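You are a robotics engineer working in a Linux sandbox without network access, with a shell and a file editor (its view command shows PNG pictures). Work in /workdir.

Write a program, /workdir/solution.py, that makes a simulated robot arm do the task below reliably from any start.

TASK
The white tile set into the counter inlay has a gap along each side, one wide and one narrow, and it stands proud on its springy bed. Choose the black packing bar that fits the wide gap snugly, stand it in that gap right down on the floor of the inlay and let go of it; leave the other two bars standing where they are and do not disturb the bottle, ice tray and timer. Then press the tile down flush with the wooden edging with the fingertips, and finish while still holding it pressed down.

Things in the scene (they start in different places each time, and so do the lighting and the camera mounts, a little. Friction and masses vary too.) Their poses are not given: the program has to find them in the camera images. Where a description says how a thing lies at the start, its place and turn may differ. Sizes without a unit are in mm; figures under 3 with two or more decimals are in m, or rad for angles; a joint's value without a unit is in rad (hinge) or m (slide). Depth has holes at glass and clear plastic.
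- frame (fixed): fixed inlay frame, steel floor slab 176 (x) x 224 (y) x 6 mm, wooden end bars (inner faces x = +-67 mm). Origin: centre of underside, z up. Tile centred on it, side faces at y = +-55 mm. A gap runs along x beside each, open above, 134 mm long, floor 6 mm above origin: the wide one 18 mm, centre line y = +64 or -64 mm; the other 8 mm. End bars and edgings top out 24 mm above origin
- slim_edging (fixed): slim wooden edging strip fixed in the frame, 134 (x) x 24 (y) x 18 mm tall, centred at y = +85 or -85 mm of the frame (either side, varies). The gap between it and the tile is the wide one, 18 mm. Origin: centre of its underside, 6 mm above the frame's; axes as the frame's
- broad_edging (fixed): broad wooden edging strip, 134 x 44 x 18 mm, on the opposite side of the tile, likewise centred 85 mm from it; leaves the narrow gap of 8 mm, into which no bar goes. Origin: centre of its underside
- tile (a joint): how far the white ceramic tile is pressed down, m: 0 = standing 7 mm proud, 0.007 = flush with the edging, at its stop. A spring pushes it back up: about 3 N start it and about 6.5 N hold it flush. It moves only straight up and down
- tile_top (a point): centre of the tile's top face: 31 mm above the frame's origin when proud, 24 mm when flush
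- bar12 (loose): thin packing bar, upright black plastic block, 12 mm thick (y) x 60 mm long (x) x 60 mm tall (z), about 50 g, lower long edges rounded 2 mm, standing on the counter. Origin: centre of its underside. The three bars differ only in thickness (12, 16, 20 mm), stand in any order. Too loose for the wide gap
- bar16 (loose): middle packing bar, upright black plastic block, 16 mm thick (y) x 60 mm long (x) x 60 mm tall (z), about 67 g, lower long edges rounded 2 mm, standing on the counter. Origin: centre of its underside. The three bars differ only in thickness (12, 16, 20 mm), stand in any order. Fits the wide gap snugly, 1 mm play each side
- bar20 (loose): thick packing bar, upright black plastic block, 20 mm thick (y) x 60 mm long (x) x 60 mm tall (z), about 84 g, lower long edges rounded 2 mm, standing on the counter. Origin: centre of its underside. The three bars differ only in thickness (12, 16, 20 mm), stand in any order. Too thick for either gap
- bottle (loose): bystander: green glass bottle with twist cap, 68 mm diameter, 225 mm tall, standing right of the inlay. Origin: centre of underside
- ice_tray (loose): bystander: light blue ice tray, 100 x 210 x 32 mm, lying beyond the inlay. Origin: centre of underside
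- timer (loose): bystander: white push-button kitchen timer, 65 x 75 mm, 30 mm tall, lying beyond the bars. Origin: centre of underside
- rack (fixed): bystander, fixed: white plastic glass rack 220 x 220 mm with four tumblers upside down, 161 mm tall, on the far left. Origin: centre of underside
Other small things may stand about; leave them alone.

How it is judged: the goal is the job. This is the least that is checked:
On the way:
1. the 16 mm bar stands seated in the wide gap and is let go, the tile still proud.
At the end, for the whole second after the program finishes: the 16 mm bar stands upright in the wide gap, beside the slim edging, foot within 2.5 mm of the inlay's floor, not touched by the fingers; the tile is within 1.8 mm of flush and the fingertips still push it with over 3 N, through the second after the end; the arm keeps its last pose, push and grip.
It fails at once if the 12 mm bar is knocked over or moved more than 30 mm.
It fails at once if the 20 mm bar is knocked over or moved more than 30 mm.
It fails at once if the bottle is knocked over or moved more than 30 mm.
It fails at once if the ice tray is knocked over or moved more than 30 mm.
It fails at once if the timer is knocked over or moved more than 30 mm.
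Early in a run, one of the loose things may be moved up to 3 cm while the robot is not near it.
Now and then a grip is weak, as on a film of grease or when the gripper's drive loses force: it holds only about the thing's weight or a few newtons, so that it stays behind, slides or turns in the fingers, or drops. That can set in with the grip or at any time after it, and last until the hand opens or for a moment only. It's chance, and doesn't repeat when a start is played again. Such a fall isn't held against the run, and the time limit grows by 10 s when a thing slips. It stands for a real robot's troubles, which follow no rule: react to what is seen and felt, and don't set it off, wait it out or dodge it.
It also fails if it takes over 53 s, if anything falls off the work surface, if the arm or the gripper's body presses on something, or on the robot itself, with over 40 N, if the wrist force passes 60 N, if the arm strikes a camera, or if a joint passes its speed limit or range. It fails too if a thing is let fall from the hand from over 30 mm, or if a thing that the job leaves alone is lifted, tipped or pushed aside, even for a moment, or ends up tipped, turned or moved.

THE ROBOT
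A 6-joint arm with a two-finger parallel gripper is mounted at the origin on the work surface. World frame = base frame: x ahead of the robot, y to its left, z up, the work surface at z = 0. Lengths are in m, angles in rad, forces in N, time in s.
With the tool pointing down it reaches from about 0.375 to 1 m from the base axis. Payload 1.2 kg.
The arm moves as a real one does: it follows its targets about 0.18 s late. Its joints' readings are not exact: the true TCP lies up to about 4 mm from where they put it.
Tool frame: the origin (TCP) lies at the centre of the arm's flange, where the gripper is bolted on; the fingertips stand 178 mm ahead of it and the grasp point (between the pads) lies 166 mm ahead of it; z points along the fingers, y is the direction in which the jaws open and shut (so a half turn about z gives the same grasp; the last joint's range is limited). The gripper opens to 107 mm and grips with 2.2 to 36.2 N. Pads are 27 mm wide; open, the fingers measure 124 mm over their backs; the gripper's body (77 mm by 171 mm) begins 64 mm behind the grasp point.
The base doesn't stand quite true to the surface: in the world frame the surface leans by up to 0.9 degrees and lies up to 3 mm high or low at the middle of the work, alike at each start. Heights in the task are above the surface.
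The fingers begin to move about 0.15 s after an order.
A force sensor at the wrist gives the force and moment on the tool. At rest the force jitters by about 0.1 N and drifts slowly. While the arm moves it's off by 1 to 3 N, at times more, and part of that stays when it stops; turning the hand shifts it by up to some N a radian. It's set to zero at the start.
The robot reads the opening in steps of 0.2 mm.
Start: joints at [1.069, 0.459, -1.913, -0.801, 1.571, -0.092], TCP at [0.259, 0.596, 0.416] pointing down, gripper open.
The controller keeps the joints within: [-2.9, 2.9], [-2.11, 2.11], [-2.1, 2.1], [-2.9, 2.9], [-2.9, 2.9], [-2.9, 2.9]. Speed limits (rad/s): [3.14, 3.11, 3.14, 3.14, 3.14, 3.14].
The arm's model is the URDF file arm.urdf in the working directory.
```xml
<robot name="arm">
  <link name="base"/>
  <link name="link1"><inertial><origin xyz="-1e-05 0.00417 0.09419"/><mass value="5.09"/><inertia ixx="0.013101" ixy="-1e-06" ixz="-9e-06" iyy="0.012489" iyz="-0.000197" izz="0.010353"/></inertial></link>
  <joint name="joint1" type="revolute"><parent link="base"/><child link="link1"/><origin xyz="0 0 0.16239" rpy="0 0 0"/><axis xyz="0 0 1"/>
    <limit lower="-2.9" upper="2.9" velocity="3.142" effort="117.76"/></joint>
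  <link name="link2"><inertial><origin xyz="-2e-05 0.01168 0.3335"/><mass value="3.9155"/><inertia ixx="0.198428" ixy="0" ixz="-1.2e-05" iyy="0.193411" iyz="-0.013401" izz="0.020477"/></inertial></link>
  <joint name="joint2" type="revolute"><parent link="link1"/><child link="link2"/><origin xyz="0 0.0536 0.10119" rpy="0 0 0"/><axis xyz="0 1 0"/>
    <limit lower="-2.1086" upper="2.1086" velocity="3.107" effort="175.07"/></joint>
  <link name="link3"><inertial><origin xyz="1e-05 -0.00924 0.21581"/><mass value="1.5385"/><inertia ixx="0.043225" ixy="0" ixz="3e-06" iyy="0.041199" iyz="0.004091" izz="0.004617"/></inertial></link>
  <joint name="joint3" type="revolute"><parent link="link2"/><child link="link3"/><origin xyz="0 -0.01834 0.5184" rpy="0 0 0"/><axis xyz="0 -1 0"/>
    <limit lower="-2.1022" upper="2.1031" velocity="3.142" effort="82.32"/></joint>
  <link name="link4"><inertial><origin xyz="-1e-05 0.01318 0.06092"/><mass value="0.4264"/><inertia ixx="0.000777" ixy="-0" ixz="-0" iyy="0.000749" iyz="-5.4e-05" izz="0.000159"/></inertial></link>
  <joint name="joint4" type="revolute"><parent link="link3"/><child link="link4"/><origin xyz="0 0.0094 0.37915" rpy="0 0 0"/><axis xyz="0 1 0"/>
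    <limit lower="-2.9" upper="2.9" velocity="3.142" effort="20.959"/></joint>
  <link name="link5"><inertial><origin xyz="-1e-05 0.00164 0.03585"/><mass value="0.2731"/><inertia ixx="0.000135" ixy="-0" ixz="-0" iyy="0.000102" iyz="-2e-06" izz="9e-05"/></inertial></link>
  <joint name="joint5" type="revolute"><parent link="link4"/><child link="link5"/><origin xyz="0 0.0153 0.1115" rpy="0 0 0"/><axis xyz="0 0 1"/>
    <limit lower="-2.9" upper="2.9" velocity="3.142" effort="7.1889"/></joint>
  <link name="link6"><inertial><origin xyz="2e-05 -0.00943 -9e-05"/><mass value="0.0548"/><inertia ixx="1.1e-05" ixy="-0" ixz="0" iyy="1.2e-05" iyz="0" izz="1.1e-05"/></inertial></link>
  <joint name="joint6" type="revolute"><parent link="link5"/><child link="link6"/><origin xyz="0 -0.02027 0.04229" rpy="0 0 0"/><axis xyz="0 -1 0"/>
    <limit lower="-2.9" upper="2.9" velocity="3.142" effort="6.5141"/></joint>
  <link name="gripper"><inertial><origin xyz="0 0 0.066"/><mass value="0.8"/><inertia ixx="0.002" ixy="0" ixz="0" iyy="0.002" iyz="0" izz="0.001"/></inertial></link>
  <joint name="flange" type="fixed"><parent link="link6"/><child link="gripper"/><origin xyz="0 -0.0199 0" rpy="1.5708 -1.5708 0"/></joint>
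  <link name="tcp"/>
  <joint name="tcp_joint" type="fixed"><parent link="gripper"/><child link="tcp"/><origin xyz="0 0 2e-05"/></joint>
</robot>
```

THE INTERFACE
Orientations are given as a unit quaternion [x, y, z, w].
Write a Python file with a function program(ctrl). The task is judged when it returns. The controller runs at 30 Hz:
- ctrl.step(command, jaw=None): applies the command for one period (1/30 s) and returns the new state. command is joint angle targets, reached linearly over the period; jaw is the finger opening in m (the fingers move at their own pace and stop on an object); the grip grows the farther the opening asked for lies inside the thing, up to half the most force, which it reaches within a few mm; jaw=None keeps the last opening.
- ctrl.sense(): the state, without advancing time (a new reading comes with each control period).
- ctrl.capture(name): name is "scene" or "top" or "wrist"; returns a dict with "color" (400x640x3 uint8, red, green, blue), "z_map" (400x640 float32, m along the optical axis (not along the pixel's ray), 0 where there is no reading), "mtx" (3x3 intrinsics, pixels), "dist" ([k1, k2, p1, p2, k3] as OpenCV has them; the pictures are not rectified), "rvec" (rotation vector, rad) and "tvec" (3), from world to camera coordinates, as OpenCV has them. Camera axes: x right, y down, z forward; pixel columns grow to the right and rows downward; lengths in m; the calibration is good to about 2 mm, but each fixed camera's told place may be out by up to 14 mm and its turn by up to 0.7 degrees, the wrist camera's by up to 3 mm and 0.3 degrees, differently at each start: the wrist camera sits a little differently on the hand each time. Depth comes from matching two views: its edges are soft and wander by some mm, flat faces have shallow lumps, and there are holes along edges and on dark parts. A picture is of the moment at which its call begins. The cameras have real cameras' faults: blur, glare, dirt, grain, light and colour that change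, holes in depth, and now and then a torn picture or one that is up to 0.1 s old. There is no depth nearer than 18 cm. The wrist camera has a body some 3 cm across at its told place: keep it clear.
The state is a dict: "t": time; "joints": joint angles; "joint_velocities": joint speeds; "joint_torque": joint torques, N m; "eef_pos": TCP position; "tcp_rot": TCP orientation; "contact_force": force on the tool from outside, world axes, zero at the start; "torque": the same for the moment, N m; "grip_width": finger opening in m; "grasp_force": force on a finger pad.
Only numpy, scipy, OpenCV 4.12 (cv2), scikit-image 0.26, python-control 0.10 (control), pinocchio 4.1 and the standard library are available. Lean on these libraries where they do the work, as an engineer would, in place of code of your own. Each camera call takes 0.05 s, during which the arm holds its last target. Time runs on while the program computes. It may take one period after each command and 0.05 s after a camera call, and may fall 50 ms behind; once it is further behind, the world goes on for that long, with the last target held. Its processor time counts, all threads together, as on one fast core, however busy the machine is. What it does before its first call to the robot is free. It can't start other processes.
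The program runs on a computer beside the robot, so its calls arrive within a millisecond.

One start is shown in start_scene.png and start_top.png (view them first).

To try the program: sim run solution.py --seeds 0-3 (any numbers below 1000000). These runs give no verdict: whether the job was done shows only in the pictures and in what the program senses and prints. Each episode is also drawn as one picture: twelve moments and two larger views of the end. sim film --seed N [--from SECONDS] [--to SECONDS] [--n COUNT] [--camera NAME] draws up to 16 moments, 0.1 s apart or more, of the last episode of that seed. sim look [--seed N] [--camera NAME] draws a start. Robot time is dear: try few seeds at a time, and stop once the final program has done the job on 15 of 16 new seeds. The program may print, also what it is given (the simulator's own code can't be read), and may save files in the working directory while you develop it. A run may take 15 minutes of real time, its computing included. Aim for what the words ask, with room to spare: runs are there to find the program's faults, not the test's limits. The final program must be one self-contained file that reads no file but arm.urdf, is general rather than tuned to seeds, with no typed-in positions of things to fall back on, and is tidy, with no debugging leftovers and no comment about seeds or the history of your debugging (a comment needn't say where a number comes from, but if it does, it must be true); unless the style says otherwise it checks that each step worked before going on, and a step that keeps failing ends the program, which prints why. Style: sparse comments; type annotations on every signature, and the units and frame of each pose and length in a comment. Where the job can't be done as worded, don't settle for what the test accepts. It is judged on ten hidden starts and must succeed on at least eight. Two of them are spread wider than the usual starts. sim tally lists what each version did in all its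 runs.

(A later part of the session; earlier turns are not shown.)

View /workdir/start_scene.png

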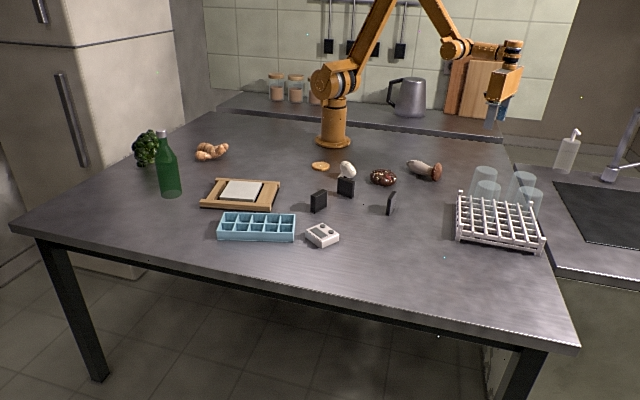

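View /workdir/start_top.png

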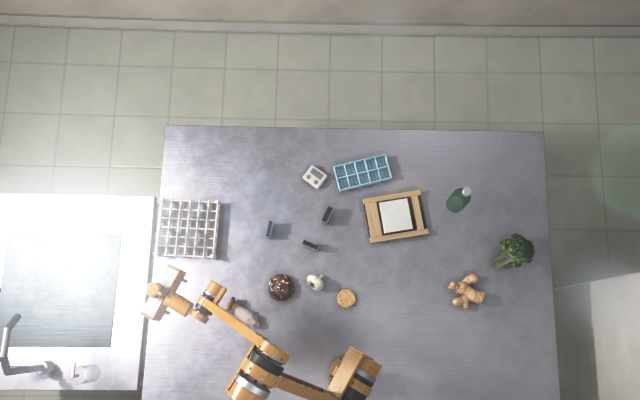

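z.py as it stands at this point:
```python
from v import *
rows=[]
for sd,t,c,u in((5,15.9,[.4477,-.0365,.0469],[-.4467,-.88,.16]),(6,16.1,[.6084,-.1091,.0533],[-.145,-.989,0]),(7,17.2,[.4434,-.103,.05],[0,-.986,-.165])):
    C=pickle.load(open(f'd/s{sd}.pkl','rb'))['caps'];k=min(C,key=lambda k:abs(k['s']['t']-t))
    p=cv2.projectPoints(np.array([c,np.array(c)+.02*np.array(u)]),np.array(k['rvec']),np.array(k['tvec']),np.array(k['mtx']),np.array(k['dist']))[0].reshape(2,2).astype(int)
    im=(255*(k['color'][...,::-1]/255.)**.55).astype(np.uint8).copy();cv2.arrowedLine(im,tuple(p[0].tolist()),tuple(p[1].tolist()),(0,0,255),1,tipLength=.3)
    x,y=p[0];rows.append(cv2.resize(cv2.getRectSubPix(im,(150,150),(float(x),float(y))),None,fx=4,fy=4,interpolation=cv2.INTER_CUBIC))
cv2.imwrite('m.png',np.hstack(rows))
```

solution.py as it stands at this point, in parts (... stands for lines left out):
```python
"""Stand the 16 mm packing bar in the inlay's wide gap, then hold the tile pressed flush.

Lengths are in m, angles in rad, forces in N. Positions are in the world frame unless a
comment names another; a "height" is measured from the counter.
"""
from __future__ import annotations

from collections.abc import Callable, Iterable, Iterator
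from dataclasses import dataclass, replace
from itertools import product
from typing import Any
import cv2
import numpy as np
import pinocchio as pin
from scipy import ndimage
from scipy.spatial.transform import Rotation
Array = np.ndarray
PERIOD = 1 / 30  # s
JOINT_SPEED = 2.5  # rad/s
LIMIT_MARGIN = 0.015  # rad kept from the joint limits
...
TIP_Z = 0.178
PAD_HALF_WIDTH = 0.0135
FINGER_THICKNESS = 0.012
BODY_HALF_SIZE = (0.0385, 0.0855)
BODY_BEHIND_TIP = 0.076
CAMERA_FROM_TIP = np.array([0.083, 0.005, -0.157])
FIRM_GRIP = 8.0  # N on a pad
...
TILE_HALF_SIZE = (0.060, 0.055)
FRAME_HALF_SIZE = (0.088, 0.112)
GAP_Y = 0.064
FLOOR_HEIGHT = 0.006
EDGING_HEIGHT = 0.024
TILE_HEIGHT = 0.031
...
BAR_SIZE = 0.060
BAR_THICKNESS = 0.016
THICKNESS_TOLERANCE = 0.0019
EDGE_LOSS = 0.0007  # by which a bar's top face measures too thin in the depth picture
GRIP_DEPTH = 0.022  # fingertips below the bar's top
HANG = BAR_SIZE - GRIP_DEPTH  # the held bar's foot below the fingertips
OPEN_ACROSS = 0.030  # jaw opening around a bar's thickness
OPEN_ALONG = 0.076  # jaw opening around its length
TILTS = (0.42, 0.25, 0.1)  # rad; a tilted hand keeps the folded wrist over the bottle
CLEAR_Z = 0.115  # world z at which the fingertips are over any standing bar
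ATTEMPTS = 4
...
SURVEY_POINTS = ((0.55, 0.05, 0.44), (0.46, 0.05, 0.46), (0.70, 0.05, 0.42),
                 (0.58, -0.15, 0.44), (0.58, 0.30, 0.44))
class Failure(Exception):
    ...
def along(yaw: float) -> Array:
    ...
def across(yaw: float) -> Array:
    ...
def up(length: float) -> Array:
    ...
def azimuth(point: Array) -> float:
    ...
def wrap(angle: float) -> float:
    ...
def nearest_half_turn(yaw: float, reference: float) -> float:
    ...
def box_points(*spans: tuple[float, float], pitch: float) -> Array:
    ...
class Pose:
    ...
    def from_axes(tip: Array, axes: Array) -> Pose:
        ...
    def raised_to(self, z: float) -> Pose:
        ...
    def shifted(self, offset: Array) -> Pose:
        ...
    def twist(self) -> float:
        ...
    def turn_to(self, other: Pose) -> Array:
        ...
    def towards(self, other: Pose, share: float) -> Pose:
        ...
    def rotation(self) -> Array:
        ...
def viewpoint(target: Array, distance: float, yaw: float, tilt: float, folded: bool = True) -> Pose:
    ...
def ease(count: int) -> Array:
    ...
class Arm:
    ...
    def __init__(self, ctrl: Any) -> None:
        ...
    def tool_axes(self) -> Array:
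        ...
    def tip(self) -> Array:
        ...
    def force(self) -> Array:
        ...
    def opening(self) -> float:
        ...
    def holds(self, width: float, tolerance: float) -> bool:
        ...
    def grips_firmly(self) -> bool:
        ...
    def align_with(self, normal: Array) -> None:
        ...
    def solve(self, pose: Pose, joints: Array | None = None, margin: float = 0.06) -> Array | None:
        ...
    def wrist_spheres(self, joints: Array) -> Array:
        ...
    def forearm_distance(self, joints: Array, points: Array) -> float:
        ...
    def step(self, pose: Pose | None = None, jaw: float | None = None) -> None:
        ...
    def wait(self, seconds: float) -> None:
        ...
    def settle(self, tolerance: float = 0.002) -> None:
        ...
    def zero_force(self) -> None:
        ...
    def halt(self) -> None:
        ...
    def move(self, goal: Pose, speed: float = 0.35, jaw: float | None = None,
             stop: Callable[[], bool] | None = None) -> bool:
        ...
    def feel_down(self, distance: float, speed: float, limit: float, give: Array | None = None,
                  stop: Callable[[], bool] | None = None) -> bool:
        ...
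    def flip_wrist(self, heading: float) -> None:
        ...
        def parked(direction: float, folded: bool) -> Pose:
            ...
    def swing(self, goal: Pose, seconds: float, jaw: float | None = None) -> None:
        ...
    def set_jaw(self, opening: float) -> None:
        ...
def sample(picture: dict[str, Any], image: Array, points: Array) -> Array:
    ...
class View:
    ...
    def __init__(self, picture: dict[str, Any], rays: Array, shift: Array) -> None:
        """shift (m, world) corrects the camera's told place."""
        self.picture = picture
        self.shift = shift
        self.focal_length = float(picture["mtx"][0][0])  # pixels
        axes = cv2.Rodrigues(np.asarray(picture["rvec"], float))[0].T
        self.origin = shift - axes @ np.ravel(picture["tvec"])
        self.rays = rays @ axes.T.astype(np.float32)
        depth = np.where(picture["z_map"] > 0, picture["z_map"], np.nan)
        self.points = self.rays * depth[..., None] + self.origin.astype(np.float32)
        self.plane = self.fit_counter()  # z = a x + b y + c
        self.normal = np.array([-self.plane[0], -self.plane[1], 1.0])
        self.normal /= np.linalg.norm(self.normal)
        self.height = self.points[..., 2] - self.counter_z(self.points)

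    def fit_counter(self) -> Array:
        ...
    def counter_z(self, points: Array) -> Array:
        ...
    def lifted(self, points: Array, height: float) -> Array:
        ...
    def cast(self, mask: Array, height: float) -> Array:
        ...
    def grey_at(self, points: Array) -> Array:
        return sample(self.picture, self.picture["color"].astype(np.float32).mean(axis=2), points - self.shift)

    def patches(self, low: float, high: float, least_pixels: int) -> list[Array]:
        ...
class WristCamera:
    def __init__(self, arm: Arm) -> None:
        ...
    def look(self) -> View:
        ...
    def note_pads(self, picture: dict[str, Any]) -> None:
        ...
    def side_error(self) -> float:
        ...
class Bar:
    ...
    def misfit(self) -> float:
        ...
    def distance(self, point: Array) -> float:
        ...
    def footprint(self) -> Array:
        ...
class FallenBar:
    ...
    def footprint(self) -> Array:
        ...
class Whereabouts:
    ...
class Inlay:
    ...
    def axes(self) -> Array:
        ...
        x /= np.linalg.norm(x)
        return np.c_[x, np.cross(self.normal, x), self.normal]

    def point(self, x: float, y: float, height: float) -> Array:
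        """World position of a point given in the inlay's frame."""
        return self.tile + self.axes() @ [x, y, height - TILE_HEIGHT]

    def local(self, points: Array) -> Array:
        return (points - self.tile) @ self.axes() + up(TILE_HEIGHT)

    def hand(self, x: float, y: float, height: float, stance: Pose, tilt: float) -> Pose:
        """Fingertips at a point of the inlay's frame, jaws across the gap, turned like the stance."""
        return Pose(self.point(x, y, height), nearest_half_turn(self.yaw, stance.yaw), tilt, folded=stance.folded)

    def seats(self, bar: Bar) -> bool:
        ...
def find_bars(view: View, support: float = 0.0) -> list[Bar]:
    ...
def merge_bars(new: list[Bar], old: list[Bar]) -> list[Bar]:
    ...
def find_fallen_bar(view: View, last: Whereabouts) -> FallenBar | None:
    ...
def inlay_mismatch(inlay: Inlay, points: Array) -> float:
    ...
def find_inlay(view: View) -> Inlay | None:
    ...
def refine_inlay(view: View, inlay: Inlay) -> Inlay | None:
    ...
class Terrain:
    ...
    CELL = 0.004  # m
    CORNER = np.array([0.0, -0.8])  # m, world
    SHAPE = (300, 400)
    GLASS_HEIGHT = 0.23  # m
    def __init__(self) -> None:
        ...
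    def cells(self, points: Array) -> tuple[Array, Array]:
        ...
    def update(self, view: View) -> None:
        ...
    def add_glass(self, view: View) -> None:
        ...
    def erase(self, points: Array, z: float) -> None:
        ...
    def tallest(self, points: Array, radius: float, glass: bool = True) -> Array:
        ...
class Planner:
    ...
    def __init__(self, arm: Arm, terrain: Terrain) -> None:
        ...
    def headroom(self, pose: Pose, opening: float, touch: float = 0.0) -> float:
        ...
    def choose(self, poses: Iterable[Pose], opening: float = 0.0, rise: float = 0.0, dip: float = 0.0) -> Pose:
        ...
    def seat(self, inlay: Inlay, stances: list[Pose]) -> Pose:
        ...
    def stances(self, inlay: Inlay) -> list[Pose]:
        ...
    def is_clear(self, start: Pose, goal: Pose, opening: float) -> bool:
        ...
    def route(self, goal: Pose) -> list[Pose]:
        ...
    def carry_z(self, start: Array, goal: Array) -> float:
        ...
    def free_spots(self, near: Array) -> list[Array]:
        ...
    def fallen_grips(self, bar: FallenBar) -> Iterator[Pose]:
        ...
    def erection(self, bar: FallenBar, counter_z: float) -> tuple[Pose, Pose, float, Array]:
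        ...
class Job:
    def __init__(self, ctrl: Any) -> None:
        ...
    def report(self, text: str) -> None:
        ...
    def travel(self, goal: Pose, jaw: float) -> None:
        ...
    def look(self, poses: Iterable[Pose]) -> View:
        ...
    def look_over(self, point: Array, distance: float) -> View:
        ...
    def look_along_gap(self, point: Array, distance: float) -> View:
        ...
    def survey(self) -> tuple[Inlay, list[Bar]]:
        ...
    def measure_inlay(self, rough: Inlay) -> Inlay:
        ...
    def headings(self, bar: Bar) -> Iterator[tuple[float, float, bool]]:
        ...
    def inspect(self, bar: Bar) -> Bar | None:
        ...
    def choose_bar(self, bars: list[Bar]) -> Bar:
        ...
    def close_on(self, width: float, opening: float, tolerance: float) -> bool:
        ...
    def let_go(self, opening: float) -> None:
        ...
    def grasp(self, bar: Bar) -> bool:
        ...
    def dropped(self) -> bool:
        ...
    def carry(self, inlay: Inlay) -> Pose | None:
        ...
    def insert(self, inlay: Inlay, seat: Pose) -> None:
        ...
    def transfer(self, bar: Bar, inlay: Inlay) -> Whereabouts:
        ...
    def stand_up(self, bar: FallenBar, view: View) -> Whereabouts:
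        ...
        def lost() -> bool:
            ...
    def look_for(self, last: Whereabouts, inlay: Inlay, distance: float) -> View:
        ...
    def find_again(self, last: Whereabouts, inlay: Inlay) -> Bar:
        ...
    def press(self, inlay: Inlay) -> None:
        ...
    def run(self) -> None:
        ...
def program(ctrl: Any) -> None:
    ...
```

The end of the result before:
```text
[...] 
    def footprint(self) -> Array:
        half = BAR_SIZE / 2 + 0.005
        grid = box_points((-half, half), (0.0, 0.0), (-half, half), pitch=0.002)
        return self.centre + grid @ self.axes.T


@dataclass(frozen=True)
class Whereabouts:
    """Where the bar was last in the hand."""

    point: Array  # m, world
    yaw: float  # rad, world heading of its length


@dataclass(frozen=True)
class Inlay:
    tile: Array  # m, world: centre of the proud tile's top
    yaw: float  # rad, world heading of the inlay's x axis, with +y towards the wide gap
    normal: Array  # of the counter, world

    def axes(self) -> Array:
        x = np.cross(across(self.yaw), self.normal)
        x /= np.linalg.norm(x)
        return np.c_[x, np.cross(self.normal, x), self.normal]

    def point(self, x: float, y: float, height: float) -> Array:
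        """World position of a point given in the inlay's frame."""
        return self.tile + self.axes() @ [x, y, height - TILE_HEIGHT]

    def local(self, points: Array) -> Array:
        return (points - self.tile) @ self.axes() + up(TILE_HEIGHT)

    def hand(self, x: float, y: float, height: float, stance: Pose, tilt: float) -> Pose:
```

```bash
cd /workdir; sed -n 470,1000p solution.py; awk 'length>120{print FILENAME": "FNR}' solution.py
```

```text
    def hand(self, x: float, y: float, height: float, stance: Pose, tilt: float) -> Pose:
        """Fingertips at a point of the inlay's frame, jaws across the gap, turned like the stance."""
        return Pose(self.point(x, y, height), nearest_half_turn(self.yaw, stance.yaw), tilt, folded=stance.folded)

    def seats(self, bar: Bar) -> bool:
        x, y, _ = self.local(bar.top)
        return abs(x) < 0.04 and abs(y - GAP_Y) < 0.005 and abs(bar.height - FLOOR_HEIGHT - BAR_SIZE) < 0.002


def find_bars(view: View, support: float = 0.0) -> list[Bar]:
    """Upright bars that stand on something of the given height (m)."""
    bars = []
    for mask in view.patches(support + BAR_SIZE - 0.005, support + BAR_SIZE + 0.006, 60):
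        height = float(np.nanmedian(view.height[mask]))
        points = view.cast(mask, height)
        spread, directions = np.linalg.eigh(np.cov(points[:, :2].T))
        thickness, length = np.sqrt(12 * spread) + EDGE_LOSS
        if (abs(length - BAR_SIZE) < 0.009 and 0.006 < thickness < 0.028
                and abs(height - support - BAR_SIZE) < 0.003):
            bars.append(Bar(points.mean(axis=0), azimuth(directions[:, 1]), float(thickness), height))
    return bars


def merge_bars(new: list[Bar], old: list[Bar]) -> list[Bar]:
    return new + [bar for bar in old if all(bar.distance(other.top) > 0.04 for other in new)]


def find_fallen_bar(view: View, last: Whereabouts) -> FallenBar | None:
    """A raised flat square of the bar's size, with its foot towards where it came down."""
    seen = np.isfinite(view.height)
    weight = cv2.GaussianBlur(seen.astype(np.float32), (0, 0), 1.5)
    height = cv2.GaussianBlur(np.nan_to_num(view.height), (0, 0), 1.5) / np.maximum(weight, 1e-6)
    pixel = np.linalg.norm(view.origin - view.lifted(last.point, 0.0)) / view.focal_length
    gentle = (np.hypot(*np.gradient(height)) < pixel) & (height > 0.008) & (weight > 0.2)
    count, labels, stats, _ = cv2.connectedComponentsWithStats(
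        cv2.morphologyEx(gentle.astype(np.uint8), cv2.MORPH_OPEN, np.ones((7, 7), np.uint8)))
    for label in range(1, count):
        if not 0.25 < stats[label, cv2.CC_STAT_AREA] * (pixel / BAR_SIZE) ** 2 < 2.0:
            continue
        core = view.points[(labels == label) & seen].astype(float)
        middle = core.mean(axis=0)
        spread, directions = np.linalg.eigh(np.cov(core.T))
        normal = directions[:, 0] * np.sign(directions[2, 0])
        face = view.points[(cv2.dilate((labels == label).astype(np.uint8), np.ones((9, 9))) > 0) & seen] - middle
        face = face[np.abs(face @ normal) < 0.002]
        centre, size, degrees = cv2.minAreaRect((1000 * face @ directions[:, 1:]).astype(np.float32))
        if spread[0] > 0.0015 ** 2 or np.abs(np.array(size) / 1000 - BAR_SIZE).max() > 0.007:
            continue
        centre = middle + directions[:, 1:] @ centre / 1000 - normal * BAR_THICKNESS / 2
        sides = [directions[:, 1:] @ along(np.radians(degrees + 90 * k))[:2] for k in range(4)]
        toppled = across(last.yaw) * np.sign((centre - last.point) @ across(last.yaw))
        upright = sides[int(np.argmax(np.array(sides) @ toppled))]
        return FallenBar(centre, np.c_[np.cross(normal, upright), normal, upright])
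    return None


def inlay_mismatch(inlay: Inlay, points: Array) -> float:
    """Mean height difference (m) between seen points and the inlay's shape."""
    x, y, height = inlay.local(points).T
    model = np.full(len(x), FLOOR_HEIGHT)
    model[(np.abs(x) > 0.067) | (np.abs(y - 0.085) < 0.012) | (np.abs(y + 0.085) < 0.022)] = EDGING_HEIGHT
    model[(np.abs(x) < TILE_HALF_SIZE[0]) & (np.abs(y) < TILE_HALF_SIZE[1])] = TILE_HEIGHT
    inside = (np.abs(x) < FRAME_HALF_SIZE[0]) & (np.abs(y) < FRAME_HALF_SIZE[1])
    return float(np.minimum(np.abs(height - model)[inside], 0.02).mean())


def find_inlay(view: View) -> Inlay | None:
    points = view.points[::2, ::2][np.isfinite(view.height[::2, ::2])]
    for mask in view.patches(TILE_HEIGHT - 0.0035, TILE_HEIGHT + 0.005, 1500):
        outline = view.cast(mask, TILE_HEIGHT)[:, :2].astype(np.float32)
        centre, size, degrees = cv2.minAreaRect(outline * 1000)
        if np.abs(np.sort(size)[::-1] / 1000 - 2 * np.array(TILE_HALF_SIZE)).max() > 0.010:
            continue
        tile = view.lifted(np.array(centre) / 1000, TILE_HEIGHT)
        near = points[np.linalg.norm(points - tile, axis=1) < 0.15]
        turns = [Inlay(tile, np.radians(degrees + 90 * k), view.normal) for k in range(4)]
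        best = min(turns, key=lambda inlay: inlay_mismatch(inlay, near))
        if inlay_mismatch(best, near) < 0.004:
            return best
    return None


def refine_inlay(view: View, inlay: Inlay) -> Inlay | None:
    """Fit the tile's two side edges, white against the dark gaps, in the colour picture."""
    x, offset = np.arange(-0.048, 0.0481, 0.002), np.arange(-0.005, 0.005, 0.0001)
    lines = []
    for side in (1, -1):
        grid_y, grid_x = np.meshgrid(side * (TILE_HALF_SIZE[1] + offset), x)
        points = np.dstack([grid_x, grid_y, np.zeros_like(grid_x)]) @ inlay.axes().T + inlay.tile
        fall = -ndimage.gaussian_filter1d(view.grey_at(points), 6, axis=1, order=1)
        edge = side * (TILE_HALF_SIZE[1] + offset[fall.argmax(axis=1)])
        line = np.array([0.0, np.median(edge)])
        for band in (0.002, 0.001, 0.0005):
            near = np.abs(np.polyval(line, x) - edge) < band
            if near.mean() < 0.5:
                return None
            line = np.polyfit(x[near], edge[near], 1)
        lines.append(line)
    if abs(lines[0][1] - lines[1][1] - 2 * TILE_HALF_SIZE[1]) > 0.0025:
        return None
    slope, middle = np.mean(lines, axis=0)
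    return Inlay(inlay.point(0.0, middle, TILE_HEIGHT), inlay.yaw + slope, inlay.normal)


class Terrain:
    """World z of the tallest thing in each cell of a grid over the counter."""

    CELL = 0.004  # m
    CORNER = np.array([0.0, -0.8])  # m, world
    SHAPE = (300, 400)
    GLASS_HEIGHT = 0.23  # m

    def __init__(self) -> None:
        self.solid = np.zeros(self.SHAPE, np.float32)
        self.glass = np.zeros(self.SHAPE, np.float32)
        self.grown: dict[tuple[float, bool], Array] = {}

    def cells(self, points: Array) -> tuple[Array, Array]:
        index = np.clip((points[:, :2] - self.CORNER) / self.CELL, 0, np.array(self.SHAPE) - 1)
        return tuple(index.astype(int).T)

    def update(self, view: View) -> None:
        smooth = cv2.erode(np.nan_to_num(view.points[..., 2], nan=9.0), np.ones((2, 2), np.uint8))
        seen = np.isfinite(view.height)
        fresh = np.full(self.SHAPE, -np.inf, np.float32)
        np.maximum.at(fresh, self.cells(view.points[seen]), smooth[seen])
        self.solid = np.where(np.isfinite(fresh), fresh, self.solid)
        self.glass[np.isfinite(fresh)] = 0.0
        self.grown = {}

    def add_glass(self, view: View) -> None:
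        """Broad holes in the depth above the fingers are the bottle and the tumblers."""
        holes = np.isnan(view.height).astype(np.uint8)
        rows, columns = holes.shape
        holes[int(0.56 * rows):, columns // 8:-columns // 5] = 0
        holes[int(0.80 * rows):] = 0
        holes = cv2.morphologyEx(holes, cv2.MORPH_OPEN, np.ones((17, 17), np.uint8))
        self.glass[self.cells(view.cast(holes > 0, 0.0))] = self.GLASS_HEIGHT
        self.grown = {}

    def erase(self, points: Array, z: float) -> None:
        cells = self.cells(points)
        self.solid[cells] = np.minimum(self.solid[cells], z)
        self.grown = {}

    def tallest(self, points: Array, radius: float, glass: bool = True) -> Array:
        """World z of the tallest thing within a horizontal radius (m) of each world point."""
        if (radius, glass) not in self.grown:
            size = 2 * round(radius / self.CELL) + 1
            disc = cv2.getStructuringElement(cv2.MORPH_ELLIPSE, (size, size))
            self.grown[radius, glass] = cv2.dilate(np.maximum(self.solid, self.glass) if glass else self.solid, disc)
        return self.grown[radius, glass][self.cells(points)]


class Planner:
    """Picks hand poses and paths that are within reach and clear of the terrain."""

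    def __init__(self, arm: Arm, terrain: Terrain) -> None:
        self.arm = arm
        self.terrain = terrain
        x, y = BODY_HALF_SIZE
        self.body = box_points((-x, x), (-y, y), (-TIP_Z, -BODY_BEHIND_TIP), pitch=0.02)
        self.finger = box_points((-PAD_HALF_WIDTH, PAD_HALF_WIDTH), (0.0, FINGER_THICKNESS),
                                 (-BODY_BEHIND_TIP, 0.0), pitch=0.007)

    def headroom(self, pose: Pose, opening: float, touch: float = 0.0) -> float:
        """Least height (m) of hand and wrist over the terrain; the fingers may be short by touch."""
        joints = self.arm.solve(pose)
        if joints is None:
            return -np.inf
        finger = self.finger + [0.0, opening / 2, 0.0]
        axes = self.arm.lean @ pose.rotation()
        body, fingers = (part @ axes.T + pose.tip for part in (self.body, np.r_[finger, finger * [1, -1, 1]]))
        spheres = self.arm.wrist_spheres(joints)
        if (self.arm.forearm_distance(joints, body) < 0.028
                or self.arm.forearm_distance(joints, spheres[-1:, :3]) < 0.06):
            return -np.inf
        tallest = self.terrain.tallest
        return min((body[:, 2] - tallest(body, 0.016)).min() - 0.008,
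                   (fingers[:, 2] - tallest(fingers, 0.004)).min() + touch,
                   (spheres[:, 2] - spheres[:, 3] - tallest(spheres, 0.045)).min() - 0.005)

    def choose(self, poses: Iterable[Pose], opening: float = 0.0, rise: float = 0.0, dip: float = 0.0) -> Pose:
        """The first pose that is clear, or else the clearest, with reach to rise and dip (m) from it."""
        best, most = None, -np.inf
        for pose in poses:
            room = self.headroom(pose, opening)
            if room > most and all(self.headroom(pose.shifted(up(z)), opening) > -np.inf for z in (rise, -dip) if z):
                best, most = pose, room
                if room > 0:
                    break
        if best is None:
            raise Failure("no suitable pose is within reach")
        return best

    def seat(self, inlay: Inlay, stances: list[Pose]) -> Pose:
        """A pose in one of the stances that holds the bar on the floor of the gap."""
        return self.choose((inlay.hand(x, GAP_Y, FLOOR_HEIGHT + HANG, stance, stance.tilt)
                            for stance, x in product(stances, (0.0, 0.015, -0.015, 0.025, -0.025))),
                           OPEN_ACROSS, rise=0.08)

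    def stances(self, inlay: Inlay) -> list[Pose]:
        """The best way to turn the hand at the gap, followed by the other tilts that fit there."""
        inward = nearest_half_turn(inlay.yaw, azimuth(inlay.tile) + np.pi)
        best = self.seat(inlay, [Pose(inlay.tile, inward + turn, tilt, folded=folded)
                                 for folded, turn, tilt in product((True, False), (0.0, np.pi), TILTS)])
        others = [replace(best, tilt=tilt) for tilt in TILTS if tilt != best.tilt]
        return [best] + [pose for pose in others
                         if all(self.headroom(pose.shifted(up(rise)), OPEN_ACROSS) > 0 for rise in (0.0, 0.08))]

    def is_clear(self, start: Pose, goal: Pose, opening: float) -> bool:
        return all(self.headroom(start.towards(goal, share), opening) > 0 for share in np.linspace(0.1, 0.9, 9))

    def route(self, goal: Pose) -> list[Pose]:
        """Waypoints to a goal: straight if that is clear, else over the top."""
        start, opening = self.arm.target, self.arm.opening()
        if start.folded != goal.folded or self.is_clear(start, goal, opening):
            return [goal]
        for rise in (0.0, 0.04, 0.08, 0.12):
            z = max(start.tip[2], goal.tip[2]) + rise
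            first, second = start.raised_to(z), goal.raised_to(z)
            if self.is_clear(first, second, opening):
                return [first, second, goal]
        return [goal]

    def carry_z(self, start: Array, goal: Array) -> float:
        """World z of the fingertips at which the held bar clears all between two world points."""
        tops = self.terrain.tallest(np.linspace(start, goal, 60), 0.044, glass=False)
        return float(tops.max()) + HANG + 0.022

    def free_spots(self, near: Array) -> list[Array]:
        """Points of the counter (m, world) with room to stand a bar and grip it, nearest first."""
        spots = near + box_points((-0.24, 0.24), (-0.24, 0.24), (0.0, 0.0), pitch=0.04)
        spots[:, 2] = self.terrain.tallest(spots, 0.004)
        radius = np.linalg.norm(spots[:, :2], axis=1)
        free = (self.terrain.tallest(spots, 0.06) < near[2] + 0.008) & (radius > 0.42) & (radius < 0.70)
        return sorted(spots[free], key=lambda spot: np.linalg.norm(spot - near))

    def fallen_grips(self, bar: FallenBar) -> Iterator[Pose]:
        """Grips across a fallen bar's length, slanted so that the hand still points down afterwards."""
        length, normal, upright = bar.axes.T
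        for slant, side in product((0.75, 0.6, 0.9, 0.45, 0.3, 0.15), (1, -1)):
            z = -np.cos(slant) * normal - np.sin(slant) * upright
            low_corner = bar.centre + 0.015 * upright - (BAR_THICKNESS / 2 - 0.002) * normal
            tip = low_corner + PAD_HALF_WIDTH * (np.sin(slant) * normal - np.cos(slant) * upright)
            axes = np.c_[np.cross(side * length, z), side * length, z]
            yield Pose.from_axes(tip, self.arm.lean.T @ axes)

    def erection(self, bar: FallenBar, counter_z: float) -> tuple[Pose, Pose, float, Array]:
        """Grip, set-down pose, world z of the turn between them, and the spot it then stands on."""
        spots = self.free_spots(np.r_[bar.centre[:2], counter_z])[:24]
        for grip in self.fallen_grips(bar):
            if self.headroom(grip, OPEN_ALONG, touch=0.005) < 0:
                continue
            held_axes = bar.axes.T @ self.arm.lean @ grip.rotation()
            held_tip = bar.axes.T @ (grip.tip - bar.centre) + up(BAR_SIZE / 2)
            for spot, turn in product(spots, (0.0, 0.5, -0.5, 1.0, -1.0, 1.5, -1.5)):
                spot = np.r_[spot[:2], counter_z]
                axes = Rotation.from_euler("z", azimuth(spot) + turn + np.pi / 2).as_matrix()
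                place = Pose.from_axes(spot + axes @ held_tip, axes @ held_axes)
                if self.headroom(place, OPEN_ALONG) < 0:
                    continue
                z = self.carry_z(grip.tip, place.tip) + 0.015
                if self.is_clear(grip.raised_to(z), place.raised_to(z), OPEN_ALONG):
                    return grip, place, z, spot
        raise Failure("the fallen bar lies where it cannot be stood up")


class Job:
    def __init__(self, ctrl: Any) -> None:
        self.arm = Arm(ctrl)
        self.camera = WristCamera(self.arm)
        self.terrain = Terrain()
        self.planner = Planner(self.arm, self.terrain)
        self.stances: list[Pose] = []
        self.other_bars: list[Bar] = []

    def report(self, text: str) -> None:
        print(f"{self.arm.state['t']:5.1f} s  {text}")

    def travel(self, goal: Pose, jaw: float) -> None:
        for pose in self.planner.route(goal):
            if np.linalg.norm(pose.tip - self.arm.target.tip) + np.abs(self.arm.target.turn_to(pose)).sum() > 1e-4:
                self.arm.move(pose, speed=0.45, jaw=jaw)

    def look(self, poses: Iterable[Pose]) -> View:
        self.travel(self.planner.choose(poses), jaw=0.0)
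        view = self.camera.look()
        self.terrain.update(view)
        return view

    def look_over(self, point: Array, distance: float) -> View:
        return self.look(viewpoint(point, distance, azimuth(point) + np.pi, tilt) for tilt in (0.15, 0.3, 0.45, 0.6, 0.0))

    def look_along_gap(self, point: Array, distance: float) -> View:
        stance = self.stances[0]
        return self.look(viewpoint(point, distance, stance.yaw, tilt, stance.folded) for tilt in (0.3, 0.45, 0.6, 0.15, 0.0))

    def survey(self) -> tuple[Inlay, list[Bar]]:
        inlay, bars = None, []
        for point in SURVEY_POINTS:
            view = self.look([Pose(np.array(point), 0.0, folded=False)])
            self.terrain.add_glass(view)
            inlay = inlay or find_inlay(view)
            bars = merge_bars(find_bars(view), bars)
            if inlay is not None and len(bars) >= 3:
                break
        if inlay is None or not bars:
            raise Failure("the inlay or the bars are not in sight")
        return inlay, bars

    def measure_inlay(self, rough: Inlay) -> Inlay:
        for distance, y in ((0.27, 0.025), (0.29, 0.0), (0.32, 0.04)):
            view = self.look_along_gap(rough.point(0.0, y, TILE_HEIGHT), distance)
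            inlay = find_inlay(view)
            fine = inlay and refine_inlay(view, inlay)
            if fine is not None:
                self.report(f"wide gap at {np.round(fine.point(0.0, GAP_Y, FLOOR_HEIGHT), 3)} m")
                return fine
        raise Failure("the tile's edges cannot be measured")

    def headings(self, bar: Bar) -> Iterator[tuple[float, float, bool]]:
        """Yaw, tilt and wrist fold with the jaws across a bar, best first."""
        inward = nearest_half_turn(bar.yaw, azimuth(bar.top) + np.pi)
        for folded, stance, turn in product((True, False), self.stances, (0.0, np.pi)):
            yield inward + turn, stance.tilt, folded

    def inspect(self, bar: Bar) -> Bar | None:
        """Measure a bar from close by, looking along it so that no side face shows."""
        for distance, steeper in ((0.235, 0.15), (0.25, 0.0), (0.27, 0.25)):
            view = self.look(viewpoint(bar.top, distance, yaw, tilt - steeper, folded)
                             for yaw, tilt, folded in self.headings(bar))
            seen = [other for other in find_bars(view, bar.height - BAR_SIZE) if other.distance(bar.top) < 0.045]
            if seen:
                bar = seen[int(np.argmin([other.distance(bar.top) for other in seen]))]
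                if abs((view.origin - bar.top) @ across(bar.yaw)) < 0.016:
                    self.report(f"bar at {np.round(bar.top, 3)} m is {bar.thickness * 1000:.1f} mm thick")
                    return bar
        return None

    def choose_bar(self, bars: list[Bar]) -> Bar:
        for distance in (0.37, 0.44):
            view = self.look_over(np.mean([bar.top for bar in bars], axis=0), distance)
            bars = merge_bars(find_bars(view), bars)
            for candidate in sorted(bars, key=Bar.misfit):
                bar = self.inspect(candidate)
                if bar is not None and bar.misfit() < THICKNESS_TOLERANCE:
                    self.other_bars = [other for other in bars if other.distance(bar.top) > 0.04]
                    return bar
        raise Failure("no bar measures 16 mm")

    def close_on(self, width: float, opening: float, tolerance: float) -> bool:
        """Shut the jaws on something of a width (m), once more if the grip comes out weak."""
        self.arm.set_jaw(0.0)
        if self.arm.holds(width, tolerance) and not self.arm.grips_firmly():
            self.report("the grip is weak; gripping again")
            self.arm.set_jaw(opening)
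            self.arm.set_jaw(0.0)
        return self.arm.holds(width, tolerance)

    def let_go(self, opening: float) -> None:
        self.arm.set_jaw(opening)
        self.arm.move(self.arm.target.raised_to(CLEAR_Z))

    def grasp(self, bar: Bar) -> bool:
        arm = self.arm
        self.terrain.erase(bar.footprint(), bar.top[2] - BAR_SIZE)
        grip = self.planner.choose(
            (Pose(bar.top - up(GRIP_DEPTH) + (slide - 0.01 * tilt) * along(yaw), yaw, tilt, folded=folded)
             for (yaw, tilt, folded), slide in product(self.headings(bar), (0.0, 0.012, -0.012))),
            OPEN_ACROSS, rise=0.085)
        self.travel(grip.shifted(up(GRIP_DEPTH + 0.018)), jaw=OPEN_ACROSS)
        arm.settle()
        arm.zero_force()
        if not arm.move(grip, speed=0.05, stop=lambda: arm.force()[2] > 6.0):
            arm.halt()
            return False
        arm.settle()
        return self.close_on(BAR_THICKNESS, OPEN_ACROSS, THICKNESS_TOLERANCE)

    def dropped(self) -> bool:
        return self.arm.opening() < BAR_THICKNESS - 0.003

    def carry(self, inlay: Inlay) -> Pose | None:
        """Bring the bar over the gap; returns the pose that seats it, None if the bar is lost."""
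        arm, grip = self.arm, self.arm.target
        seat = self.planner.seat(inlay, [replace(self.stances[0], tilt=grip.tilt)])
        z = self.planner.carry_z(grip.tip, seat.tip)
        if not arm.move(grip.raised_to(z), speed=0.09, stop=self.dropped):
            return None
        for pose in self.planner.route(seat.raised_to(z)):
            if not arm.move(pose, speed=0.25, stop=self.dropped):
                return None
        return seat

    def insert(self, inlay: Inlay, seat: Pose) -> None:
        """Lower the bar to the floor; if it lands on a rim, try a little to either side."""
        arm, side = self.arm, inlay.axes()[:, 1]
        hover = TILE_HEIGHT + 0.006 - FLOOR_HEIGHT
        for offset in (0.0, 0.0025, -0.0025, 0.0):
            if not arm.move(seat.shifted(hover * inlay.normal + offset * side), speed=0.06, stop=self.dropped):
                return
            arm.settle(0.0004)
            arm.zero_force()
            if not arm.feel_down(hover - 0.003, 0.016, 5.0, side, self.dropped):
                arm.feel_down(0.007, 0.006, 5.0, side, self.dropped)
            foot = inlay.local(arm.tip())[2] - HANG
            self.report(f"foot down at {foot * 1000:.1f} mm, force {np.round(arm.force(), 1)} N")
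            arm.halt()
            if self.dropped() or foot < EDGING_HEIGHT - 0.004:
                return

    def transfer(self, bar: Bar, inlay: Inlay) -> Whereabouts:
        """One try at putting the bar into the gap, ending with the hand empty and clear of it."""
        arm = self.arm
        if not self.grasp(bar):
            self.report("the grasp missed")
            self.let_go(OPEN_ACROSS + 0.008)
            return Whereabouts(bar.top, bar.yaw)
        seat = self.carry(inlay)
        if seat is not None:
            self.insert(inlay, seat)
        last = Whereabouts(arm.tip(), azimuth(arm.tool_axes()[:, 1]) + np.pi / 2)
        if self.dropped():
            self.report("the bar slipped out")
        self.let_go(OPEN_ACROSS)
        return last

    def stand_up(self, bar: FallenBar, view: View) -> Whereabouts:
        """Turn a fallen bar upright and set it down on a free spot."""
        arm = self.arm
        counter_z = float(view.counter_z(bar.centre))
        self.terrain.erase(bar.footprint(), counter_z)
        grip, place, z, spot = self.planner.erection(bar, counter_z)
        self.travel(grip.raised_to(z), jaw=OPEN_ALONG)
        arm.move(grip.shifted(up(0.005)), speed=0.1)
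        arm.settle()
        arm.zero_force()
        if arm.feel_down(0.007, 0.01, 3.0):
            arm.halt()
            arm.move(arm.target.shifted(up(0.001)))
        arm.settle()

        def lost() -> bool:
            return arm.opening() < BAR_SIZE - 0.006

        if (self.close_on(BAR_SIZE, OPEN_ALONG, 0.004)
                and arm.move(grip.raised_to(z), speed=0.1, stop=lost)
                and arm.move(place.raised_to(z), speed=0.2, stop=lost)
                and arm.move(place.shifted(up(0.008)), speed=0.08, stop=lost)):
            arm.settle()
            arm.zero_force()
            arm.feel_down(0.016, 0.01, 3.0, stop=lost)
            arm.halt()
        last = Whereabouts(arm.tip(), azimuth(arm.tool_axes()[:, 1]))
        self.let_go(OPEN_ALONG)
        return last

    def look_for(self, last: Whereabouts, inlay: Inlay, distance: float) -> View:
        point = np.r_[last.point[:2], inlay.tile[2] + 0.025]
        if np.abs(inlay.local(point)[:2] - [0.0, GAP_Y]).max() < 0.03:
            return self.look_along_gap(point, distance - 0.06)
        return self.look_over(point, distance)

    def find_again(self, last: Whereabouts, inlay: Inlay) -> Bar:
        """The 16 mm bar, standing, wherever it has come to rest."""
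        distances = [0.31, 0.42, 0.35]
        for _ in range(2 * len(distances)):
            view = self.look_for(last, inlay, distances[0])
            bars = [bar for support in (TILE_HEIGHT, EDGING_HEIGHT, FLOOR_HEIGHT, 0.0)
                    for bar in find_bars(view, support)
                    if bar.misfit() < 0.004 and all(bar.distance(other.top) > 0.02 for other in self.other_bars)]
            for candidate in bars:
                bar = candidate if inlay.seats(candidate) else self.inspect(candidate)
                if bar is not None and (inlay.seats(bar) or bar.misfit() < THICKNESS_TOLERANCE):
                    return bar
            fallen = find_fallen_bar(view, last)
            if fallen is not None:
                self.report("the bar has fallen over; standing it up")
                last = self.stand_up(fallen, view)
            else:
                distances.append(distances.pop(0))
        raise Failure("the 16 mm bar cannot be found standing")

    def press(self, inlay: Inlay) -> None:
        """Push the tile through its spring travel onto its stop and keep pushing."""
        arm = self.arm
        for x in (0.0, 0.02):
            start = self.planner.choose((inlay.hand(x, 0.0, TILE_HEIGHT + 0.013, self.stances[0], tilt)
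                                         for tilt in (0.35, 0.5, 0.2, 0.0)), rise=0.05, dip=0.016)
            self.travel(start.shifted(up(0.05)), jaw=0.0)
            arm.move(start)
            arm.settle()
            arm.zero_force()
            arm.feel_down(0.016, 0.008, 2.0)
            touch = arm.tip()[2]
            for limit in (10.0, 20.0):
                arm.feel_down(0.012, 0.006, limit)
                arm.wait(0.5)
                stroke, push = touch - arm.tip()[2], arm.force()[2]
                if stroke > TILE_HEIGHT - EDGING_HEIGHT - 0.0015 and push > 9.0:
                    self.report(f"tile pressed down by {stroke * 1000:.1f} mm and held with {push:.1f} N")
                    return
            arm.move(start.shifted(up(0.05)))
        raise Failure("the tile does not go down flush")

    def run(self) -> None:
        inlay, bars = self.survey()
        self.arm.align_with(inlay.normal)
        self.stances = self.planner.stances(inlay)
        inlay = self.measure_inlay(inlay)
        bar = self.choose_bar(bars)
        for _ in range(ATTEMPTS):
            bar = self.find_again(self.transfer(bar, inlay), inlay)
            if inlay.seats(bar):
                self.report(f"bar seated and let go, its top {bar.height * 1000:.1f} mm over the counter")
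                self.press(inlay)
                return
        raise Failure("the bar does not go into the gap")


def program(ctrl: Any) -> None:
    try:
        Job(ctrl).run()
    except Failure as failure:
        print(f"Stopped: {failure}.")
solution.py: 762
solution.py: 766
```

```bash
cd /workdir; cat > ed.py <<'E'
s=open('solution.py').read()
def rep(a,b):
    global s
    assert s.count(a)==1,a
    s=s.replace(a,b)
rep('''        self.shift = shift
''','''        self.shift = shift
        self.grey = picture["color"].astype(np.float32).mean(axis=2)
''')
rep('self.picture["color"].astype(np.float32).mean(axis=2), points - self.shift','self.grey, points - self.shift')
rep("A raised flat square of the bar's size","A dark, raised, flat square of the bar's size")
rep('''    for label in range(1, count):
        if not 0.25 < stats[label, cv2.CC_STAT_AREA] * (pixel / BAR_SIZE) ** 2 < 2.0:
            continue
        core = view.points[(labels == label) & seen].astype(float)
''','''    counter_grey = np.median(view.grey[np.abs(view.height) < 0.003])
    for label in range(1, count):
        region = labels == label
        if (not 0.25 < stats[label, cv2.CC_STAT_AREA] * (pixel / BAR_SIZE) ** 2 < 2.0
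                or np.median(view.grey[region]) > 1.1 * counter_grey):
            continue
        core = view.points[region & seen].astype(float)
''')
rep("cv2.dilate((labels == label).astype(np.uint8), np.ones((9, 9)))","cv2.dilate(region.astype(np.uint8), np.ones((9, 9)))")
rep("spread[0] > 0.0015 ** 2","spread[0] > 0.0012 ** 2")
rep("view.lifted(last.point, 0.0)) / view.focal_length","view.lifted(last.point, 0.0)) / view.focal_length  # m")
rep("        spots[:, 2] = self.terrain.tallest(spots, 0.004)\n","")
rep('''def erection(self, bar: FallenBar, counter_z: float) -> tuple[Pose, Pose, float, Array]:
        """Grip, set-down pose, world z of the turn between them, and the spot it then stands on."""''','''def righting(self, bar: FallenBar, counter_z: float) -> tuple[Pose, Pose, float]:
        """Grip, set-down pose and the world z (m) of the turn between them that stand a fallen bar up."""''')
rep("                spot = np.r_[spot[:2], counter_z]\n","")
rep("return grip, place, z, spot","return grip, place, z")
rep("grip, place, z, spot = self.planner.erection(","grip, place, z = self.planner.righting(")
rep("self.let_go(OPEN_ACROSS + 0.008)","self.let_go(OPEN_ACROSS)")
rep('''        return self.look(viewpoint(point, distance, azimuth(point) + np.pi, tilt) for tilt in (0.15, 0.3, 0.45, 0.6, 0.0))''','''        """View a world point from a distance (m), from the base's side."""
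        return self.look(viewpoint(point, distance, azimuth(point) + np.pi, tilt)
                         for tilt in (0.15, 0.3, 0.45, 0.6, 0.0))''')
rep('''        stance = self.stances[0]
        return self.look(viewpoint(point, distance, stance.yaw, tilt, stance.folded) for tilt in (0.3, 0.45, 0.6, 0.15, 0.0))''','''        """View a world point from a distance (m), turned as for inserting so that the arm's errors cancel."""
        stance = self.stances[0]
        return self.look(viewpoint(point, distance, stance.yaw, tilt, stance.folded)
                         for tilt in (0.3, 0.45, 0.6, 0.15, 0.0))''')
rep('''    def local(self, points: Array) -> Array:
''','''    def local(self, points: Array) -> Array:
        """World points (m) in the inlay's frame."""
''')
rep('''    def erase(self, points: Array, z: float) -> None:
''','''    def erase(self, points: Array, z: float) -> None:
        """Cut the terrain under world points down to a world z (m)."""
''')
rep("the fingers may be short by touch.","the fingers may sink in by touch (m).")
rep('''Lengths are in m, angles in rad, forces in N. Positions are in the world frame unless a
comment names another; a "height" is measured from the counter.''','''Lengths are in m, angles in rad, forces in N, times in s. Poses and points are in the world
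frame unless a comment names another; a "height" is measured from the counter.''')
rep("Arm.x" if False else '''    def grasp(self, bar: Bar) -> bool:
''','''    def grasp(self, bar: Bar) -> bool:
        """Grip a standing bar near its top; True if the jaws then measure 16 mm."""
''')
open('solution.py','w').write(s)
E
python3 ed.py; awk 'length>120{print FNR}' solution.py; python3 -m pyflakes solution.py 2>&1 | head -3
cat > fb.py <<'E'
import pickle,numpy as np,solution as S,types
src=open('solution.py').read().replace("        core = view.points[region","        print('   ratio',round(float(np.median(view.grey[region])/counter_grey),2),np.nanmedian(view.height[region]).round(3))\n        core = view.points[region").replace("> 1.1 * counter_grey","> 9 * counter_grey")
import sys;M=types.ModuleType('M');sys.modules['M']=M;exec(src,M.__dict__)
for sd,t in((5,15.9),(6,16.1),(7,17.2),(8,16.4),(10,19.7)):
    C=pickle.load(open(f'd/s{sd}.pkl','rb'))['caps'];k=min(C,key=lambda k:abs(k['s']['t']-t))
    a=types.SimpleNamespace(ctrl=types.SimpleNamespace(capture=lambda n:k));v=S.View(k,S.WristCamera(a).rays,np.zeros(3))
    p=np.r_[v.points[150,400][:2],0];w=S.Whereabouts(p,0.);print(sd,S.find_fallen_bar(v,w) is not None);M.find_fallen_bar(v,w)
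    v.height[(v.height<.02)&(v.height>.012)]=0
    if sd in(8,10):print(' others');M.find_fallen_bar(v,w)
E
python3 fb.py
```

```text
5 True
   ratio 0.91 0.024
   ratio 0.22 0.045
6 True
   ratio 0.6 0.047
7 True
   ratio 0.38 0.046
8 True
   ratio 0.34 0.06
   ratio 0.42 0.06
   ratio 0.32 0.016
 others
   ratio 0.34 0.06
   ratio 0.42 0.06
   ratio 1.17 0.027
10 True
   ratio 0.38 0.06
   ratio 0.5 0.016
 others
   ratio 0.39 0.06
   ratio 1.64 0.027
```

```bash
cd /workdir; sed -i 's/> 1.1 \* counter_grey/> 0.9 * counter_grey/' solution.py; sim run solution.py --seeds 100-107 | tee f1.txt
```

```text
seed 100: ran (30.87 s)
  peaks (forces smoothed over 0.04 s; joint_speed as a share of its limit): {'wrist_N': 12.68, 'joint_speed': 0.78}
  printed:
      6.7 s  wide gap at [ 0.607 -0.082  0.011] m
     11.3 s  bar at [0.454 0.345 0.062] m is 16.0 mm thick
     22.8 s  foot down at 5.5 mm, force [ 0.9 -0.2  5. ] N
     24.8 s  bar seated and let go, its top 65.9 mm over the counter
     29.6 s  tile pressed down by 7.2 mm and held with 12.6 N
seed 101: ran (25.93 s)
  peaks (forces smoothed over 0.04 s; joint_speed as a share of its limit): {'wrist_N': 14.01, 'joint_speed': 0.78}
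  printed:
      6.6 s  wide gap at [ 0.497 -0.099  0.011] m
      9.9 s  bar at [0.403 0.246 0.064] m is 15.7 mm thick
     17.8 s  foot down at 6.1 mm, force [ 0.7 -0.5  6.3] N
     19.9 s  bar seated and let go, its top 65.8 mm over the counter
     24.6 s  tile pressed down by 7.2 mm and held with 14.0 N
seed 102: ran (26.22 s, 0.05 s of it while the program computed)
  peaks (forces smoothed over 0.04 s; joint_speed as a share of its limit): {'wrist_N': 14.83, 'joint_speed': 0.77}
  printed:
      6.7 s  wide gap at [ 0.486 -0.072  0.007] m
      9.9 s  bar at [0.502 0.332 0.058] m is 15.9 mm thick
     18.6 s  foot down at 6.6 mm, force [-1.  -0.2  6. ] N
     20.7 s  bar seated and let go, its top 66.0 mm over the counter
     24.9 s  tile pressed down by 7.2 mm and held with 14.9 N
seed 103: ran (25.57 s)
  peaks (forces smoothed over 0.04 s; joint_speed as a share of its limit): {'wrist_N': 14.18, 'joint_speed': 0.78}
  printed:
      6.7 s  wide gap at [ 0.535 -0.13   0.01 ] m
      9.8 s  bar at [0.593 0.116 0.063] m is 16.0 mm thick
     17.5 s  foot down at 6.6 mm, force [-1.  -0.5  5.9] N
     19.6 s  bar seated and let go, its top 65.9 mm over the counter
     24.3 s  tile pressed down by 7.2 mm and held with 14.1 N
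seed 104: ran (27.27 s)
  peaks (forces smoothed over 0.04 s; joint_speed as a share of its limit): {'wrist_N': 12.85, 'joint_speed': 0.77}
  printed:
      6.8 s  wide gap at [ 0.615 -0.162  0.011] m
      9.8 s  bar at [0.489 0.27  0.063] m is 15.7 mm thick
     19.1 s  foot down at 6.4 mm, force [0.4 0.1 5.4] N
     21.1 s  bar seated and let go, its top 66.0 mm over the counter
     26.0 s  tile pressed down by 7.2 mm and held with 12.7 N
seed 105: ran (25.67 s)
  peaks (forces smoothed over 0.04 s; joint_speed as a share of its limit): {'wrist_N': 12.94, 'joint_speed': 0.78}
  printed:
      6.7 s  wide gap at [ 0.57  -0.201  0.01 ] m
      9.9 s  bar at [0.493 0.064 0.063] m is 15.6 mm thick
     17.7 s  foot down at 6.0 mm, force [ 0.3 -0.4  5.1] N
     19.8 s  bar seated and let go, its top 65.8 mm over the counter
     24.4 s  tile pressed down by 7.2 mm and held with 13.0 N
seed 106: ran (27.37 s)
  peaks (forces smoothed over 0.04 s; joint_speed as a share of its limit): {'wrist_N': 14.67, 'joint_speed': 0.78}
  printed:
      6.6 s  wide gap at [ 0.52  -0.171  0.012] m
     10.0 s  bar at [0.629 0.371 0.062] m is 15.9 mm thick
     19.2 s  foot down at 6.2 mm, force [-1.2 -0.3  6.7] N
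     21.3 s  bar seated and let go, its top 65.9 mm over the counter
     26.1 s  tile pressed down by 7.3 mm and held with 14.4 N
seed 107: ran (26.9 s)
  peaks (forces smoothed over 0.04 s; joint_speed as a share of its limit): {'wrist_N': 14.53, 'joint_speed': 0.78}
  printed:
      6.7 s  wide gap at [ 0.503 -0.243  0.01 ] m
      9.9 s  bar at [0.511 0.221 0.061] m is 15.8 mm thick
     19.0 s  foot down at 6.2 mm, force [-0.5 -0.6  5.2] N
     21.1 s  bar seated and let go, its top 65.8 mm over the counter
     25.6 s  tile pressed down by 7.3 mm and held with 14.4 N
seed 100 drawn, picture: /workdir/pics/film_38_100.png
seed 101 drawn, picture: /workdir/pics/film_38_101.png
seed 102 drawn, picture: /workdir/pics/film_38_102.png
seed 103 drawn, picture: /workdir/pics/film_38_103.png
seed 104 drawn, picture: /workdir/pics/film_38_104.png
seed 105 drawn, picture: /workdir/pics/film_38_105.png
seed 106 drawn, picture: /workdir/pics/film_38_106.png
seed 107 drawn, picture: /workdir/pics/film_38_107.png
8 run
```

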